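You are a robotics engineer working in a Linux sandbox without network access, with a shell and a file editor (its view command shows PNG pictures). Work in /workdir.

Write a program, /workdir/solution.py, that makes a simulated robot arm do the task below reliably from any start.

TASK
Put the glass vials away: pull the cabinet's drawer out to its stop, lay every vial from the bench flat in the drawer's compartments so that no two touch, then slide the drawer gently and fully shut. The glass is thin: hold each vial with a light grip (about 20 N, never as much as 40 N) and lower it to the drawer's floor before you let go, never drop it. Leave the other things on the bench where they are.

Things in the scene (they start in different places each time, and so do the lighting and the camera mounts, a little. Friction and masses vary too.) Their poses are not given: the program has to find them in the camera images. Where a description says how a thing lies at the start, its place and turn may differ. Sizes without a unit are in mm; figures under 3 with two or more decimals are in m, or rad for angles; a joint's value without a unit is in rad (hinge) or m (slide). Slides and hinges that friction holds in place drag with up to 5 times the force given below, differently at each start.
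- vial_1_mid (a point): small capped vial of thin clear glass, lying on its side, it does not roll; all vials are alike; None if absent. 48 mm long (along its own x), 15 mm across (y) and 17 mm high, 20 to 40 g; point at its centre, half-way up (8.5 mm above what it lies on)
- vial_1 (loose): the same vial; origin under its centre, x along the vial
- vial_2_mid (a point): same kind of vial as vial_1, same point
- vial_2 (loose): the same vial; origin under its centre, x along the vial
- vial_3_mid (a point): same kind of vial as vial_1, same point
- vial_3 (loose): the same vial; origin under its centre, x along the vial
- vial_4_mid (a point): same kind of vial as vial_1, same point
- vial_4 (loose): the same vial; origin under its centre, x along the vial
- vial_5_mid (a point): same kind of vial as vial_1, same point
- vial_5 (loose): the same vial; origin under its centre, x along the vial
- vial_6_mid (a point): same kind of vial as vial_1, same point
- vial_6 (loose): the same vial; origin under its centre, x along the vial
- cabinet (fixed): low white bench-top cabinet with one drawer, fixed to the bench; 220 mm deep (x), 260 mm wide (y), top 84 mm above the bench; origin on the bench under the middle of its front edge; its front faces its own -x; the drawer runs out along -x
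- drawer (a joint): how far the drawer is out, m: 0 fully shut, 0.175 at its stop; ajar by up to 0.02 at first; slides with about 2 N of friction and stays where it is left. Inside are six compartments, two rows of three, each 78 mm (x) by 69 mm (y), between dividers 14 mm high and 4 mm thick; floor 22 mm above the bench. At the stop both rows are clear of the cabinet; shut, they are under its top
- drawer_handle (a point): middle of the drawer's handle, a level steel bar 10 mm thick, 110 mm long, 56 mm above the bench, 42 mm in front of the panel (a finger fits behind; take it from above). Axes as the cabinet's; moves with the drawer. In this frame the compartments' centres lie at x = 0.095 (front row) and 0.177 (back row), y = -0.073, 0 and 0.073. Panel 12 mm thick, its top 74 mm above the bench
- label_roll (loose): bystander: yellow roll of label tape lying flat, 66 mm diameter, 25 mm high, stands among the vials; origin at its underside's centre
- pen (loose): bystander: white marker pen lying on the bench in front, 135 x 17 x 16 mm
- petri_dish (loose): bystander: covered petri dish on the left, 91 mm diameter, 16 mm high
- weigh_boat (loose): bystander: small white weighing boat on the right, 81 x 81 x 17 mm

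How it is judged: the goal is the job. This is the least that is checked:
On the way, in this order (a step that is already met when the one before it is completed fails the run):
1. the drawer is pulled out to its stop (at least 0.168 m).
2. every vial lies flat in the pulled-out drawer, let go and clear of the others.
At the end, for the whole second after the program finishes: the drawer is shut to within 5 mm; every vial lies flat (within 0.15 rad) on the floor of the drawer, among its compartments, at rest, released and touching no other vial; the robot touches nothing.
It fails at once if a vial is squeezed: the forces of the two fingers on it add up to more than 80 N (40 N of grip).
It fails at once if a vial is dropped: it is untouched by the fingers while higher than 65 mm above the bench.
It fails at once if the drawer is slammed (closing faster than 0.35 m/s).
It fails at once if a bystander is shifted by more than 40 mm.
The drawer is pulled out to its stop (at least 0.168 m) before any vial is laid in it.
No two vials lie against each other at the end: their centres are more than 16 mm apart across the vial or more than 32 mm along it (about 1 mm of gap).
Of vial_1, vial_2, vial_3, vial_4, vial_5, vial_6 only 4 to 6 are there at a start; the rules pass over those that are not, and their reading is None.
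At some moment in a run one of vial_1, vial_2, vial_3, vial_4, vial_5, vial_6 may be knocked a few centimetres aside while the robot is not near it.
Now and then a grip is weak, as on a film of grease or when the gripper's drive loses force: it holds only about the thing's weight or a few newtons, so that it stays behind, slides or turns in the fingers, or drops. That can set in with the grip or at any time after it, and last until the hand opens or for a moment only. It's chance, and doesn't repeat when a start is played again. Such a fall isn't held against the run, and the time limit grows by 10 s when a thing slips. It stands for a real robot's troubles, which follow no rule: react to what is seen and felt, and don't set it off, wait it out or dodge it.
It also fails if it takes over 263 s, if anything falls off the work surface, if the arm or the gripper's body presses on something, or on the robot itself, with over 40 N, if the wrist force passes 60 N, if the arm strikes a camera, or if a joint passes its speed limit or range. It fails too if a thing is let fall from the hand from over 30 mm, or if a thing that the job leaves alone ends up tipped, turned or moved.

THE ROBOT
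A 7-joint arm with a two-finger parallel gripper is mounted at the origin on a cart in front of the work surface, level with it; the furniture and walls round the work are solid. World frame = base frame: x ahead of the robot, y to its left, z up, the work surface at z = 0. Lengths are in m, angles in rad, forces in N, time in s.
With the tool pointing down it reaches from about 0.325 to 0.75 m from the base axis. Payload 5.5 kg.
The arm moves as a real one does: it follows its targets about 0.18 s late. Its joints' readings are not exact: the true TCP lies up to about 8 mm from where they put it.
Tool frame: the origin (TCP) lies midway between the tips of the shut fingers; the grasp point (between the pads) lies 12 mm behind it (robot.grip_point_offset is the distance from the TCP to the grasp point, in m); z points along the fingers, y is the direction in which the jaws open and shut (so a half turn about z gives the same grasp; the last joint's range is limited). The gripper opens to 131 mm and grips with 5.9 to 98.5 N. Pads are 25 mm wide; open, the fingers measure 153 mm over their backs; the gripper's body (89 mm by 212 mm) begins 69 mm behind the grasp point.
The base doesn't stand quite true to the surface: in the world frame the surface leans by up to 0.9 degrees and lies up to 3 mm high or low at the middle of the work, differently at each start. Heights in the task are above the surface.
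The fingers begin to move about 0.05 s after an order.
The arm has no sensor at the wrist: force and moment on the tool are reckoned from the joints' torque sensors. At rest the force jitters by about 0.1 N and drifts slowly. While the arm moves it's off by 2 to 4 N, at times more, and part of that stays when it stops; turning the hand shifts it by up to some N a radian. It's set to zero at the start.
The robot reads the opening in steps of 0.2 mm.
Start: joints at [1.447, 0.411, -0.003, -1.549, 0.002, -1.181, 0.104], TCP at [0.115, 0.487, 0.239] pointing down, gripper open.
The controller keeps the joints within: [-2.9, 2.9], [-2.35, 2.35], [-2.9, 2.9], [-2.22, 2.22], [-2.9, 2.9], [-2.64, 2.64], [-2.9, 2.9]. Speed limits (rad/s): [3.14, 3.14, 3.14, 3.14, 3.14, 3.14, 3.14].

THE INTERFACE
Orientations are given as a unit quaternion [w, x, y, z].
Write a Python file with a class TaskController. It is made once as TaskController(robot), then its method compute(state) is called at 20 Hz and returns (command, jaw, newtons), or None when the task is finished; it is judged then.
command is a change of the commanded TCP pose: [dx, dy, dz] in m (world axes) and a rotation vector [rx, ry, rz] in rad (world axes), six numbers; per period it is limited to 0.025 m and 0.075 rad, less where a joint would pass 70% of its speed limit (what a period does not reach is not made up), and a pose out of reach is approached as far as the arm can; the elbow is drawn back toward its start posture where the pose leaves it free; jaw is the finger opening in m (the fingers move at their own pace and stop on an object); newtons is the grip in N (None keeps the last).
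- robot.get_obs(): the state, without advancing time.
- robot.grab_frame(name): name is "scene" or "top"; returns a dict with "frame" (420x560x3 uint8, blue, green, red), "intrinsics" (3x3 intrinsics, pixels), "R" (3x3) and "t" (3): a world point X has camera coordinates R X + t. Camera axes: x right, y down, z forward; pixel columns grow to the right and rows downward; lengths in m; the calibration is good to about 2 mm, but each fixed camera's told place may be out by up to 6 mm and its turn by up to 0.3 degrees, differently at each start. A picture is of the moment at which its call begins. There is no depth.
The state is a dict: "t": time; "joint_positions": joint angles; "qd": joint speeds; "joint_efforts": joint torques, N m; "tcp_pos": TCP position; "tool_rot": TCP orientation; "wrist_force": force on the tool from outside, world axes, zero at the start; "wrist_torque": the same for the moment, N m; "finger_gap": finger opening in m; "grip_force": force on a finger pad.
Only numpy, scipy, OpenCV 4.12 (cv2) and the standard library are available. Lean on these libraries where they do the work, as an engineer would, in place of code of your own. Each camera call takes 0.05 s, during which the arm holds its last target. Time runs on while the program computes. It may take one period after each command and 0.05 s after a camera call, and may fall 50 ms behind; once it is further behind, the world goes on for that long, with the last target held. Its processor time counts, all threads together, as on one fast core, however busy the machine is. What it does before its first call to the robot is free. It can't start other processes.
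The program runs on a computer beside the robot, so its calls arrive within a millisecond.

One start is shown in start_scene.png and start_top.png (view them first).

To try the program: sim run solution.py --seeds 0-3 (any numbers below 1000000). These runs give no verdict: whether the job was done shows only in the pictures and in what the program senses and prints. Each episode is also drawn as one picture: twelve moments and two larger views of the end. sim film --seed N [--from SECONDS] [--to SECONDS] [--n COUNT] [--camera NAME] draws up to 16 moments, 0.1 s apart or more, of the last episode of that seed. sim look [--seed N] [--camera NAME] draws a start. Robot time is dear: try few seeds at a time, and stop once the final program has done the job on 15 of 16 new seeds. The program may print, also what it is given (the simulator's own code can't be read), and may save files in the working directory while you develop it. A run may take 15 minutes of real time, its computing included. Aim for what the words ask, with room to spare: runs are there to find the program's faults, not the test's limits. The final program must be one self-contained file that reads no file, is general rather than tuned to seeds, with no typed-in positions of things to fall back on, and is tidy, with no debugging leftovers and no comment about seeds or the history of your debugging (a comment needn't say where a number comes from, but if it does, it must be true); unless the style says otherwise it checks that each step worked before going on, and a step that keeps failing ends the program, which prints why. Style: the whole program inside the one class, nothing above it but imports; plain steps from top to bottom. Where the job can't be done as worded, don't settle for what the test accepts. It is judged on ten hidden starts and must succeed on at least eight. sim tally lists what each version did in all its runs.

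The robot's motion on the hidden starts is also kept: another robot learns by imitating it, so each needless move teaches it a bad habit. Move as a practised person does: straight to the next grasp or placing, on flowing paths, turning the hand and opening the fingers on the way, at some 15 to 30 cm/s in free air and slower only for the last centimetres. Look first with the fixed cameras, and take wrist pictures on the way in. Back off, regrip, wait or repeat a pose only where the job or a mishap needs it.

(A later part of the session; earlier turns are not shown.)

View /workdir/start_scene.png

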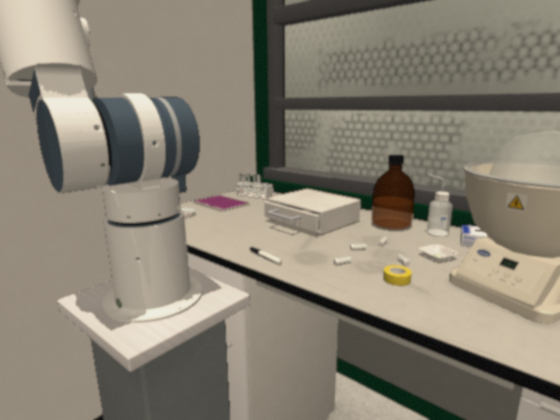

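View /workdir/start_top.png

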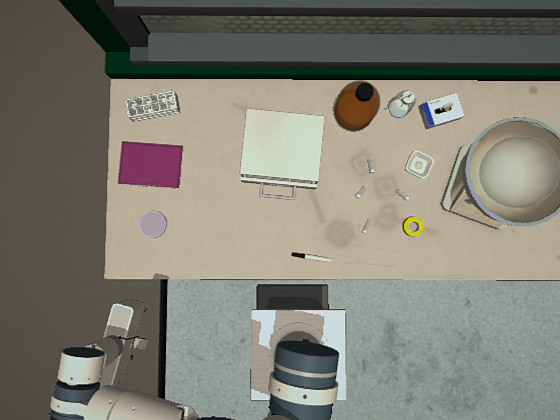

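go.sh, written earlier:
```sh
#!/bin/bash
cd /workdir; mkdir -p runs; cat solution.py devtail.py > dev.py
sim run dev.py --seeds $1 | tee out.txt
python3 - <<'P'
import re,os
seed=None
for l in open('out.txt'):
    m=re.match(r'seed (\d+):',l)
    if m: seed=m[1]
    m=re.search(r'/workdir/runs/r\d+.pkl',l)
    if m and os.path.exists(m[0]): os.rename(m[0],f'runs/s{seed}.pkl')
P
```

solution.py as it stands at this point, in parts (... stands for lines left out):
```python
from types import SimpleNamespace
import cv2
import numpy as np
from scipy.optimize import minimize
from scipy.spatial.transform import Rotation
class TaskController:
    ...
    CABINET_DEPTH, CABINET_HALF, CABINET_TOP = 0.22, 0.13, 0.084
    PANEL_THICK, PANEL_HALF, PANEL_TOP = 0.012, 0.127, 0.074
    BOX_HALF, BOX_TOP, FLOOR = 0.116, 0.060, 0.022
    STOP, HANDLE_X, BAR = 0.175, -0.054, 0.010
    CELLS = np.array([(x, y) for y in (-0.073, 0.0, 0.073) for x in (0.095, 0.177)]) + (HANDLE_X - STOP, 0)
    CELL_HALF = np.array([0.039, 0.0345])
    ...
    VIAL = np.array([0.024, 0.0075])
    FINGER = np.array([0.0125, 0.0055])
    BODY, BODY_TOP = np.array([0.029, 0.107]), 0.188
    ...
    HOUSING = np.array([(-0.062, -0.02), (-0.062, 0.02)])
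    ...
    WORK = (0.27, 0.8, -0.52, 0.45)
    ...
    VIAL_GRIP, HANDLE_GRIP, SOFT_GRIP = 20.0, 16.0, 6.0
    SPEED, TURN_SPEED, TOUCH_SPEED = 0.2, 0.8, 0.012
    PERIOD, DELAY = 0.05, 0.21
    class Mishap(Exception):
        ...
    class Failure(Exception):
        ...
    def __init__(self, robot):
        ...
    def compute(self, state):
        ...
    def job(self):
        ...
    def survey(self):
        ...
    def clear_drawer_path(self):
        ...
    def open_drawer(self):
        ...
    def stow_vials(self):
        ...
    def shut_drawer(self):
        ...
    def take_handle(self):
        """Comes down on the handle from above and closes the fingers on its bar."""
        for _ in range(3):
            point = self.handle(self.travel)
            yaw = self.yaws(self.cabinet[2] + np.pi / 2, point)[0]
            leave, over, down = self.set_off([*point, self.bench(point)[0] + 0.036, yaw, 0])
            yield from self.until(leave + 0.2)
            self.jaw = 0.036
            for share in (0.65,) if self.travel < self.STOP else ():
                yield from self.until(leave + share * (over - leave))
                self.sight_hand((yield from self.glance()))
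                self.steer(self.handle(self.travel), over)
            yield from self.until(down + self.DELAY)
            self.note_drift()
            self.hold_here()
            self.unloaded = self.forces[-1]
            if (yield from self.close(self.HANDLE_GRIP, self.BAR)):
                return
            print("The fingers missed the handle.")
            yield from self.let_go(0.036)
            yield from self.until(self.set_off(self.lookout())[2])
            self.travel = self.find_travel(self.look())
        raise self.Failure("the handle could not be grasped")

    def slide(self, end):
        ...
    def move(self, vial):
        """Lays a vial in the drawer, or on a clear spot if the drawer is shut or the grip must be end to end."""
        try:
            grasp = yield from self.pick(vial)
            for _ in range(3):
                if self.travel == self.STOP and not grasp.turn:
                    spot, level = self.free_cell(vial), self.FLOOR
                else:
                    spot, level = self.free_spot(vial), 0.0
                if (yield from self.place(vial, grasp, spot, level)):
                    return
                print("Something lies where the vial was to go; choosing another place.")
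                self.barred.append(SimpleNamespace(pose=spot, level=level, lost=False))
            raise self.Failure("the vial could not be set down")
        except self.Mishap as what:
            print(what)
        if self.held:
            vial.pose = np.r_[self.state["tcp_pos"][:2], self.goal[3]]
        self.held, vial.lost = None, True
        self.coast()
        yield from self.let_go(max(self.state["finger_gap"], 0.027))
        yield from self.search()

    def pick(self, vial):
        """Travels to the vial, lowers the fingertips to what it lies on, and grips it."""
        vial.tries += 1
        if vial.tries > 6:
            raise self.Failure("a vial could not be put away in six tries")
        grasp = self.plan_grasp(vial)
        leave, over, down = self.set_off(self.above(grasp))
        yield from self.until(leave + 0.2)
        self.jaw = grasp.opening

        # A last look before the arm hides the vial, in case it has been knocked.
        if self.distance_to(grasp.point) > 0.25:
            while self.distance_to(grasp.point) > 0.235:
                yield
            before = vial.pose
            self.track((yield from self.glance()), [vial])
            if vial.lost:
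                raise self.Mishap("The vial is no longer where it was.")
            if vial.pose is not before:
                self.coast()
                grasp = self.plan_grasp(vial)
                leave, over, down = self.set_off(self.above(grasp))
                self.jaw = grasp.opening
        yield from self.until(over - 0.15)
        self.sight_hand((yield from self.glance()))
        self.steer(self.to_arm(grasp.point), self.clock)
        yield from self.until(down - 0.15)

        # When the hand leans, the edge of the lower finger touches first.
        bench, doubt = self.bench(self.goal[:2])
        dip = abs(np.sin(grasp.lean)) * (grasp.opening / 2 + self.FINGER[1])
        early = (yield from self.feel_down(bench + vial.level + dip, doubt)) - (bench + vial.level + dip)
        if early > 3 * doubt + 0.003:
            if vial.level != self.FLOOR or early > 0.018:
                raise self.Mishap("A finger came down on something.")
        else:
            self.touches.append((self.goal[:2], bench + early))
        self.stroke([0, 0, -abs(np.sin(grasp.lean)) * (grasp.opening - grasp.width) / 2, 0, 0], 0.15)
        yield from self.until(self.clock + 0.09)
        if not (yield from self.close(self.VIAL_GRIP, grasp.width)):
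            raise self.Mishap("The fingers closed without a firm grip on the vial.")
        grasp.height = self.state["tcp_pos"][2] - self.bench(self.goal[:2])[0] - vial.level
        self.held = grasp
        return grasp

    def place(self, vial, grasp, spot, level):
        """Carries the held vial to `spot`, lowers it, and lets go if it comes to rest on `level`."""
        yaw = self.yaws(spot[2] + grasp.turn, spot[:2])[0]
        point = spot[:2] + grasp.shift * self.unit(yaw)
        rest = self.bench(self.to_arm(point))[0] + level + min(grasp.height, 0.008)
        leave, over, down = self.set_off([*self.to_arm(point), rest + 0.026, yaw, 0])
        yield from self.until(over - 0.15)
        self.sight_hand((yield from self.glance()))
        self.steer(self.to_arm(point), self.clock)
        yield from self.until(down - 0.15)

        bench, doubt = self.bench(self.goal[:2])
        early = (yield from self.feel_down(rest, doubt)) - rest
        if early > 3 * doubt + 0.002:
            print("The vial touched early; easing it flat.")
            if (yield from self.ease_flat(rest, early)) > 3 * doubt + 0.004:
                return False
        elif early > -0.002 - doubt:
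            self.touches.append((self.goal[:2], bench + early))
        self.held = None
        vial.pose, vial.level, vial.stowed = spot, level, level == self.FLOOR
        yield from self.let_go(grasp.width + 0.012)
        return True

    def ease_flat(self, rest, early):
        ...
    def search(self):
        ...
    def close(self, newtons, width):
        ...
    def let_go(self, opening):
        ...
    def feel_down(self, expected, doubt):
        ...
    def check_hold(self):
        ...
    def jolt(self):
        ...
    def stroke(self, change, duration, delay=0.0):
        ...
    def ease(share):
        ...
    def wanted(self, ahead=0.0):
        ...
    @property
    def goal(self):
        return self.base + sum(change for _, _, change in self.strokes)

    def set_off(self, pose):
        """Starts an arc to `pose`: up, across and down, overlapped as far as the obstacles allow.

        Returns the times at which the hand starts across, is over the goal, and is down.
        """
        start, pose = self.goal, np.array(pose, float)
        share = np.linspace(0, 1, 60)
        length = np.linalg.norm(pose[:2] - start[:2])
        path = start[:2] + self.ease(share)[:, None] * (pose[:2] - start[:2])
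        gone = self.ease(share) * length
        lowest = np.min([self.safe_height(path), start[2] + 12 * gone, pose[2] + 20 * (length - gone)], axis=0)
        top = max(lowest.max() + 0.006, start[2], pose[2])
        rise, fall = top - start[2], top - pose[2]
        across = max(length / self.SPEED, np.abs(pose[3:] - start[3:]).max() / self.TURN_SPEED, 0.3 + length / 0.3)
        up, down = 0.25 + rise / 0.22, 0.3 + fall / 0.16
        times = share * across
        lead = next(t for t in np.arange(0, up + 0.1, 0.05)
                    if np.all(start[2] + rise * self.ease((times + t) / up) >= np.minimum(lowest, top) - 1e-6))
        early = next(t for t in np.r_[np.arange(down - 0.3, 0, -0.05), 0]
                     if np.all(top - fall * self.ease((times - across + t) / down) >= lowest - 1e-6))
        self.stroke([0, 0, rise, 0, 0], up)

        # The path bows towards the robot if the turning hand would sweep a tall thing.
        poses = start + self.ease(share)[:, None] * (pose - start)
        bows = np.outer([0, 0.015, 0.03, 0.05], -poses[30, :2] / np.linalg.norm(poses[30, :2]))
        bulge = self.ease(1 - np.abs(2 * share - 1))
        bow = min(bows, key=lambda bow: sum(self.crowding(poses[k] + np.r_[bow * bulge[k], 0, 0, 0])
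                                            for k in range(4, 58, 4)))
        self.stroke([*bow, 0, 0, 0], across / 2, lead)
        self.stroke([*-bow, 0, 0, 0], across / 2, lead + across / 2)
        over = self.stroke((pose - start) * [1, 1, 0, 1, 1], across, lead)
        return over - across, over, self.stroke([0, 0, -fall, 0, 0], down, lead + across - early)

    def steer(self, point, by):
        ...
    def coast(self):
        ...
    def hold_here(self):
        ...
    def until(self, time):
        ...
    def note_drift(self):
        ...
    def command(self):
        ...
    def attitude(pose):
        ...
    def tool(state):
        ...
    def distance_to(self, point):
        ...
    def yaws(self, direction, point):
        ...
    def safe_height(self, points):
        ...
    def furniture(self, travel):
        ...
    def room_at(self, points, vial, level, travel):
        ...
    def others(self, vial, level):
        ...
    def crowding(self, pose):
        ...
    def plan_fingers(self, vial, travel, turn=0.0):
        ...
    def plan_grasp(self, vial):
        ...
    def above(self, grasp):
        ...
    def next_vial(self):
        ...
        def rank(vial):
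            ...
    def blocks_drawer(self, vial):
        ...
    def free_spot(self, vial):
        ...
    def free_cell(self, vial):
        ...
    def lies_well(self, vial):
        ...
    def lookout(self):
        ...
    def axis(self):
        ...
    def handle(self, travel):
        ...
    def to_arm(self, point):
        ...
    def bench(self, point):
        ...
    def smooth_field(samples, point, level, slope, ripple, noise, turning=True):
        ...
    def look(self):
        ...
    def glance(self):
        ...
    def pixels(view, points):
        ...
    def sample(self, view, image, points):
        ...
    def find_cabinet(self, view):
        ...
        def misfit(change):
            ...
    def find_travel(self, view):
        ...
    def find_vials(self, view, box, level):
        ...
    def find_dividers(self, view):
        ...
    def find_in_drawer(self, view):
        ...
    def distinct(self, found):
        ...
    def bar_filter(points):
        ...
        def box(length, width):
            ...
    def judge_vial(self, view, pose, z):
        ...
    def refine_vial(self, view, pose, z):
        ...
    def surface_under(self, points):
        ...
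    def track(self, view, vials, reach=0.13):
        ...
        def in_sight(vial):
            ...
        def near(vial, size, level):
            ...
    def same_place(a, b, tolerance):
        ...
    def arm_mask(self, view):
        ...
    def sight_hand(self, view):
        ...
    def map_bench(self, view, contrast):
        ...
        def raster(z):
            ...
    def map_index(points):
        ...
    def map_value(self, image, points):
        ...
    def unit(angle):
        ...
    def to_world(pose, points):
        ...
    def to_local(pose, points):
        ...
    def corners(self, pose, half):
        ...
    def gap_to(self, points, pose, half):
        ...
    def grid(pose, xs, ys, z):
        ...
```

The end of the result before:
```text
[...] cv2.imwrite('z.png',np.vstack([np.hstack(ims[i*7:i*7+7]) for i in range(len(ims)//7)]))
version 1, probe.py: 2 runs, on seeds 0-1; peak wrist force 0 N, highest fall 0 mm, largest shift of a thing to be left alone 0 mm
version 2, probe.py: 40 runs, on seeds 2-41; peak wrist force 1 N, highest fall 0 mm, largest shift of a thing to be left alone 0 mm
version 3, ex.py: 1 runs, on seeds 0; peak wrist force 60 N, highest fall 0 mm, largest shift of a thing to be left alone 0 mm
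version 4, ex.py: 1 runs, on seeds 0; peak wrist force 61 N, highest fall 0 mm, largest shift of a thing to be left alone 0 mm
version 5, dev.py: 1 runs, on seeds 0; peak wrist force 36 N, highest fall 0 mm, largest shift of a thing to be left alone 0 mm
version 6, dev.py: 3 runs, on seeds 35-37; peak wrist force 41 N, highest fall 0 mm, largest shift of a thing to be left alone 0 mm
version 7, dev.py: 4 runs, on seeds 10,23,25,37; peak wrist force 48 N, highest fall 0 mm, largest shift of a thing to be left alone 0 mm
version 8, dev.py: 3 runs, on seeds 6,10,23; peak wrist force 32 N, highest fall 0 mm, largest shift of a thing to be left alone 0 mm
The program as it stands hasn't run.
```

```bash
cd /workdir && cat -n solution.py | sed -n '648,692p;900,1010p'
```

```text
   648	        spread = np.outer(places, places.conj())
   649	        apart = np.abs(places[:, None] - places)
   650	        cov = level ** 2 + slope ** 2 * (spread if turning else spread.real) + ripple ** 2 * np.exp(-(apart / 0.25) ** 2)
   651	        weights = np.linalg.solve(cov[:-1, :-1] + noise ** 2 * np.eye(len(samples)), cov[:-1, -1]).conj()
   652	        value = complex(weights @ np.array([value for _, value in samples]))
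   653	        return value, np.sqrt((cov[-1, -1] - weights @ cov[:-1, -1]).real)
   654	
   655	    # ------------------------------------------------------------------ seeing
   656	
   657	    def look(self):
   658	        """A top picture as log brightness and as tint, in which glass stands out and shadows fade."""
   659	        state = self.robot.get_obs()
   660	        shot = self.robot.grab_frame("top")
   661	        blue, green, red = cv2.split(cv2.log(shot["frame"].astype(np.float32) + 20))
   662	        light = (blue + green) / 2
   663	        return SimpleNamespace(state=state, blue=blue, green=green, light=light, tint=1.03 * light - red,
   664	                               matrix=shot["intrinsics"] @ np.c_[shot["R"], shot["t"]])
   665	
   666	    def glance(self):
   667	        """A picture on the move; the period that it costs is made up half before and half after it."""
   668	        self.clock += self.PERIOD / 2
   669	        yield
   670	        self.clock += self.PERIOD / 2
   671	        return self.look()
   672	
   673	    @staticmethod
   674	    def pixels(view, points):
   675	        image = points @ view.matrix[:, :3].T + view.matrix[:, 3]
   676	        return (image[..., :2] / image[..., 2:]).astype(np.float32)
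   677	
   678	    def sample(self, view, image, points):
   679	        return cv2.remap(image, self.pixels(view, points), None, cv2.INTER_CUBIC, borderMode=cv2.BORDER_REPLICATE)
   680	
   681	    def find_cabinet(self, view):
   682	        """Fits the outline of the cabinet's top, which is brighter in blue than what is around it."""
   683	        steps, deep, wide = np.arange(-105, 105) * 0.004, 55, 65
   684	        best, guess = 0.35, None
   685	        for yaw in np.arange(-0.3, 0.31, 0.04):
   686	            points = self.grid((0.65, 0.0, yaw), steps, steps, self.CABINET_TOP)
   687	            image = self.sample(view, view.blue, points)
   688	            dx = cv2.blur(np.clip(image[2:, 1:-1] - image[:-2, 1:-1], -0.15, 0.15), (wide, 1))
   689	            dy = cv2.blur(np.clip(image[1:-1, 2:] - image[1:-1, :-2], -0.15, 0.15), (1, deep))
   690	            score = (dx[:-deep] - dx[deep:])[:, 32:-33] + (dy[:, :-wide] - dy[:, wide:])[27:-28]
   691	            i, j = np.unravel_index(score.argmax(), score.shape)
   692	            if score[i, j] > best:
   900	        for flip in (1, -1):
   901	            points = tool.apply((local * (1, flip, 1)).reshape(-1, 3)).reshape(local.shape) + tcp
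   902	            image = self.sample(view, view.blue, points)
   903	            slopes = [np.tanh(-slope / 0.04) for slope in np.gradient(image)]
   904	            scores = [sum(cv2.matchTemplate(slope, (part * n / part.sum()).astype(np.float32), cv2.TM_CCORR)
   905	                          for slope, n in zip(slopes, normal)) for part in parts]
   906	            total = sum(scores) + 2 * np.min(scores, axis=0)
   907	            _, score, _, (j, i) = cv2.minMaxLoc(total)
   908	            if score > 3.0:
   909	                offset = tool.apply([(i - reach) * 0.001, flip * (j - reach) * 0.001, 0])
   910	                offset = complex(*offset[:2])
   911	                expected, doubt = self.smooth_field(self.sightings, tcp[:2], 0.005, 0.007, 0.0012, 0.001)
   912	                if abs(offset - expected) < 3 * doubt + 0.003:
   913	                    self.sightings.append((tcp[:2], offset))
   914	
   915	    def map_bench(self, view, contrast):
   916	        """Makes distance maps of the other things on the bench, and of the tall ones among them."""
   917	        def raster(z):
   918	            points = self.grid((0, 0, 0), np.arange(0.2, 0.95, 0.002), np.arange(-0.8, 0.5, 0.002), z)
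   919	            tint, yellow, light = (cv2.GaussianBlur(self.sample(view, image, points), (0, 0), 1)
   920	                                   for image in (view.tint, view.green - view.blue, view.light))
   921	            yellow, light = (image - np.median(image[60:260:3, 200:420:3]) for image in (yellow, light))
   922	            cool, bright = (cv2.morphologyEx(image, cv2.MORPH_TOPHAT, np.ones((15, 15))) for image in (tint, light))
   923	            warm = yellow > 0.04
   924	            things = warm | (cool > max(0.6 * contrast, 0.025)) | ((bright > 0.11) & (light > 0.11)) | (light < -0.9)
   925	            things = things.astype(np.uint8)
   926	            known = [(vial.pose, self.VIAL + 0.007) for vial in self.vials]
   927	            known += [(pose, np.add(half, 0.025)) for (pose, half), _ in self.furniture(self.travel)]
   928	            for pose, half in known:
   929	                cv2.fillConvexPoly(things, self.map_index(self.corners(pose, half))[:, ::-1], 0)
   930	            things = cv2.morphologyEx(things, cv2.MORPH_CLOSE, np.ones((3, 3)))
   931	            return cv2.findContours(things, cv2.RETR_EXTERNAL, cv2.CHAIN_APPROX_SIMPLE)[0], warm
   932	
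   933	        outlines, warm = raster(0.012)
   934	        low, tall = np.zeros((2, *warm.shape), np.uint8)
   935	        cv2.drawContours(low, [o for o in outlines if cv2.arcLength(o, True) > 20], -1, 1, cv2.FILLED)
   936	        # A thing with a coloured patch much larger than the label roll is taken to be tall.
   937	        outlines, warm = raster(0.04)
   938	        for outline in outlines:
   939	            if cv2.arcLength(outline, True) > 150:
   940	                inside = cv2.drawContours(np.zeros_like(tall), [outline], -1, 1, cv2.FILLED)
   941	                if (inside & warm).sum() * 0.002 ** 2 > 0.0055:
   942	                    tall |= inside
   943	        self.low_map, self.tall_map = (
   944	            0.002 * (cv2.distanceTransform(1 - mask, cv2.DIST_L2, 5) - cv2.distanceTransform(mask, cv2.DIST_L2, 5))
   945	            for mask in (low, tall))
   946	
   947	    @staticmethod
   948	    def map_index(points):
   949	        return np.rint((points - (0.2, -0.8)) / 0.002).astype(np.int32)
   950	
   951	    def map_value(self, image, points):
   952	        index = np.clip(self.map_index(points), 0, np.array(image.shape) - 1)
   953	        return image[index[..., 0], index[..., 1]]
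   954	
   955	    # ------------------------------------------------------------------ plane geometry
   956	
   957	    @staticmethod
   958	    def unit(angle):
   959	        return np.array([np.cos(angle), np.sin(angle)])
   960	
   961	    @staticmethod
   962	    def to_world(pose, points):
   963	        c, s = np.cos(pose[2]), np.sin(pose[2])
   964	        return np.asarray(points) @ np.array([[c, s], [-s, c]]) + pose[:2]
   965	
   966	    @staticmethod
   967	    def to_local(pose, points):
   968	        c, s = np.cos(pose[2]), np.sin(pose[2])
   969	        return (points - pose[:2]) @ np.array([[c, -s], [s, c]])
   970	
   971	    def corners(self, pose, half):
   972	        return self.to_world(pose, np.array([(-1, -1), (1, -1), (1, 1), (-1, 1)]) * half)
   973	
   974	    def gap_to(self, points, pose, half):
   975	        """Signed distance from `points` to a rectangle; negative inside."""
   976	        beyond = np.abs(self.to_local(pose, points)) - half
   977	        x, y = beyond[..., 0], beyond[..., 1]
   978	        return np.hypot(np.maximum(x, 0), np.maximum(y, 0)) + np.minimum(np.maximum(x, y), 0)
   979	
   980	    @staticmethod
   981	    def grid(pose, xs, ys, z):
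   982	        """World points at height `z` of the lattice `xs` by `ys` in the frame `pose`."""
   983	        c, s = np.cos(pose[2]), np.sin(pose[2])
   984	        x, y = np.asarray(xs)[:, None], np.asarray(ys)
   985	        return np.dstack(np.broadcast_arrays(pose[0] + c * x - s * y, pose[1] + s * x + c * y, z))
```

```bash
cd /workdir && python3 - <<'P'
s=open('solution.py').read()
def rep(a,b,n=1):
    global s
    assert s.count(a)==n,(a,s.count(a))
    s=s.replace(a,b)
rep('''            leave, over, down = self.set_off([*point, self.bench(point)[0] + 0.036, yaw, 0])
            yield from self.until(leave + 0.2)
            self.jaw = 0.036
            for share in (0.65,) if self.travel < self.STOP else ():
                yield from self.until(leave + share * (over - leave))
''','''            clear, over, down = self.set_off([*point, self.bench(point)[0] + 0.036, yaw, 0])
            yield from self.until(clear)
            self.jaw = 0.036
            if self.travel < self.STOP:
                yield from self.until(clear + 0.62 * (over - clear))
''')
rep('''        leave, over, down = self.set_off(self.above(grasp))
        yield from self.until(leave + 0.2)
''','''        clear, over, down = self.set_off(self.above(grasp))
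        yield from self.until(clear)
''')
rep('''                leave, over, down = self.set_off(self.above(grasp))
''','''                _, over, down = self.set_off(self.above(grasp))
''')
rep('''        leave, over, down = self.set_off([*self.to_arm(point), rest''','''        _, over, down = self.set_off([*self.to_arm(point), rest''')
rep('''Returns the times at which the hand starts across, is over the goal, and is down.''','''Returns the times at which the fingers are clear of where they were, over the goal, and down.''')
rep('''        gone = self.ease(share) * length
        lowest = np.min([self.safe_height(path), start[2] + 12 * gone, pose[2] + 20 * (length - gone)], axis=0)
''','''        swept = length + 0.03 * abs(pose[3] - start[3])
        gone = self.ease(share) * swept
        lowest = np.min([self.safe_height(path), start[2] + 12 * gone, pose[2] + 20 * (swept - gone)], axis=0)
''')
rep('''        self.stroke([0, 0, rise, 0, 0], up)
''','''        clear = self.clock + self.DELAY + up * share[np.argmax(rise * self.ease(share) >= min(rise, 0.02))]
        self.stroke([0, 0, rise, 0, 0], up)
''')
rep("return over - across, over, self","return clear, over, self")
rep('''self.let_go(max(self.state["finger_gap"], 0.027))''','''self.let_go(max(self.state["finger_gap"] + 0.008, 0.027))''')
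open('solution.py','w').write(s)
P
export OMP_NUM_THREADS=1; ./go.sh 6,10
```

```text
seed 6: ran (56.13 s, 0.07 s of it while the program computed)
  peaks (forces smoothed over 0.04 s; joint_speed as a share of its limit): {'wrist_N': 33.79, 'joint_speed': 0.49}
  printed:
    11.18 The vial slipped from the fingers.
    54.83 Done: 4 vials are in the shut drawer.
    54.83 /workdir/runs/r1799225955731.pkl stop_error -3.7 touch [1.2, 1.3, 0.8, 0.0, 0.8, 0.2, 2.2, 1.0, 0.9, 2.4, 0.8] sight 12
seed 10: ran (71.26 s, 0.11 s of it while the program computed)
  peaks (forces smoothed over 0.04 s; joint_speed as a share of its limit): {'wrist_N': 29.86, 'joint_speed': 0.44}
  printed:
    37.11 The vial touched early; easing it flat.
    69.96 Done: 6 vials are in the shut drawer.
    69.96 /workdir/runs/r1799225955630.pkl stop_error 1.8 touch [-0.6, 1.3, -1.3, -0.4, -0.6, 1.7, 0.1, -0.6, 1.3, -1.0, 0.7, 0.0, 1.4] sight 16
seed 6 drawn, picture: /workdir/pics/film_57_6.png
seed 10 drawn, picture: /workdir/pics/film_57_10.png
2 run
```

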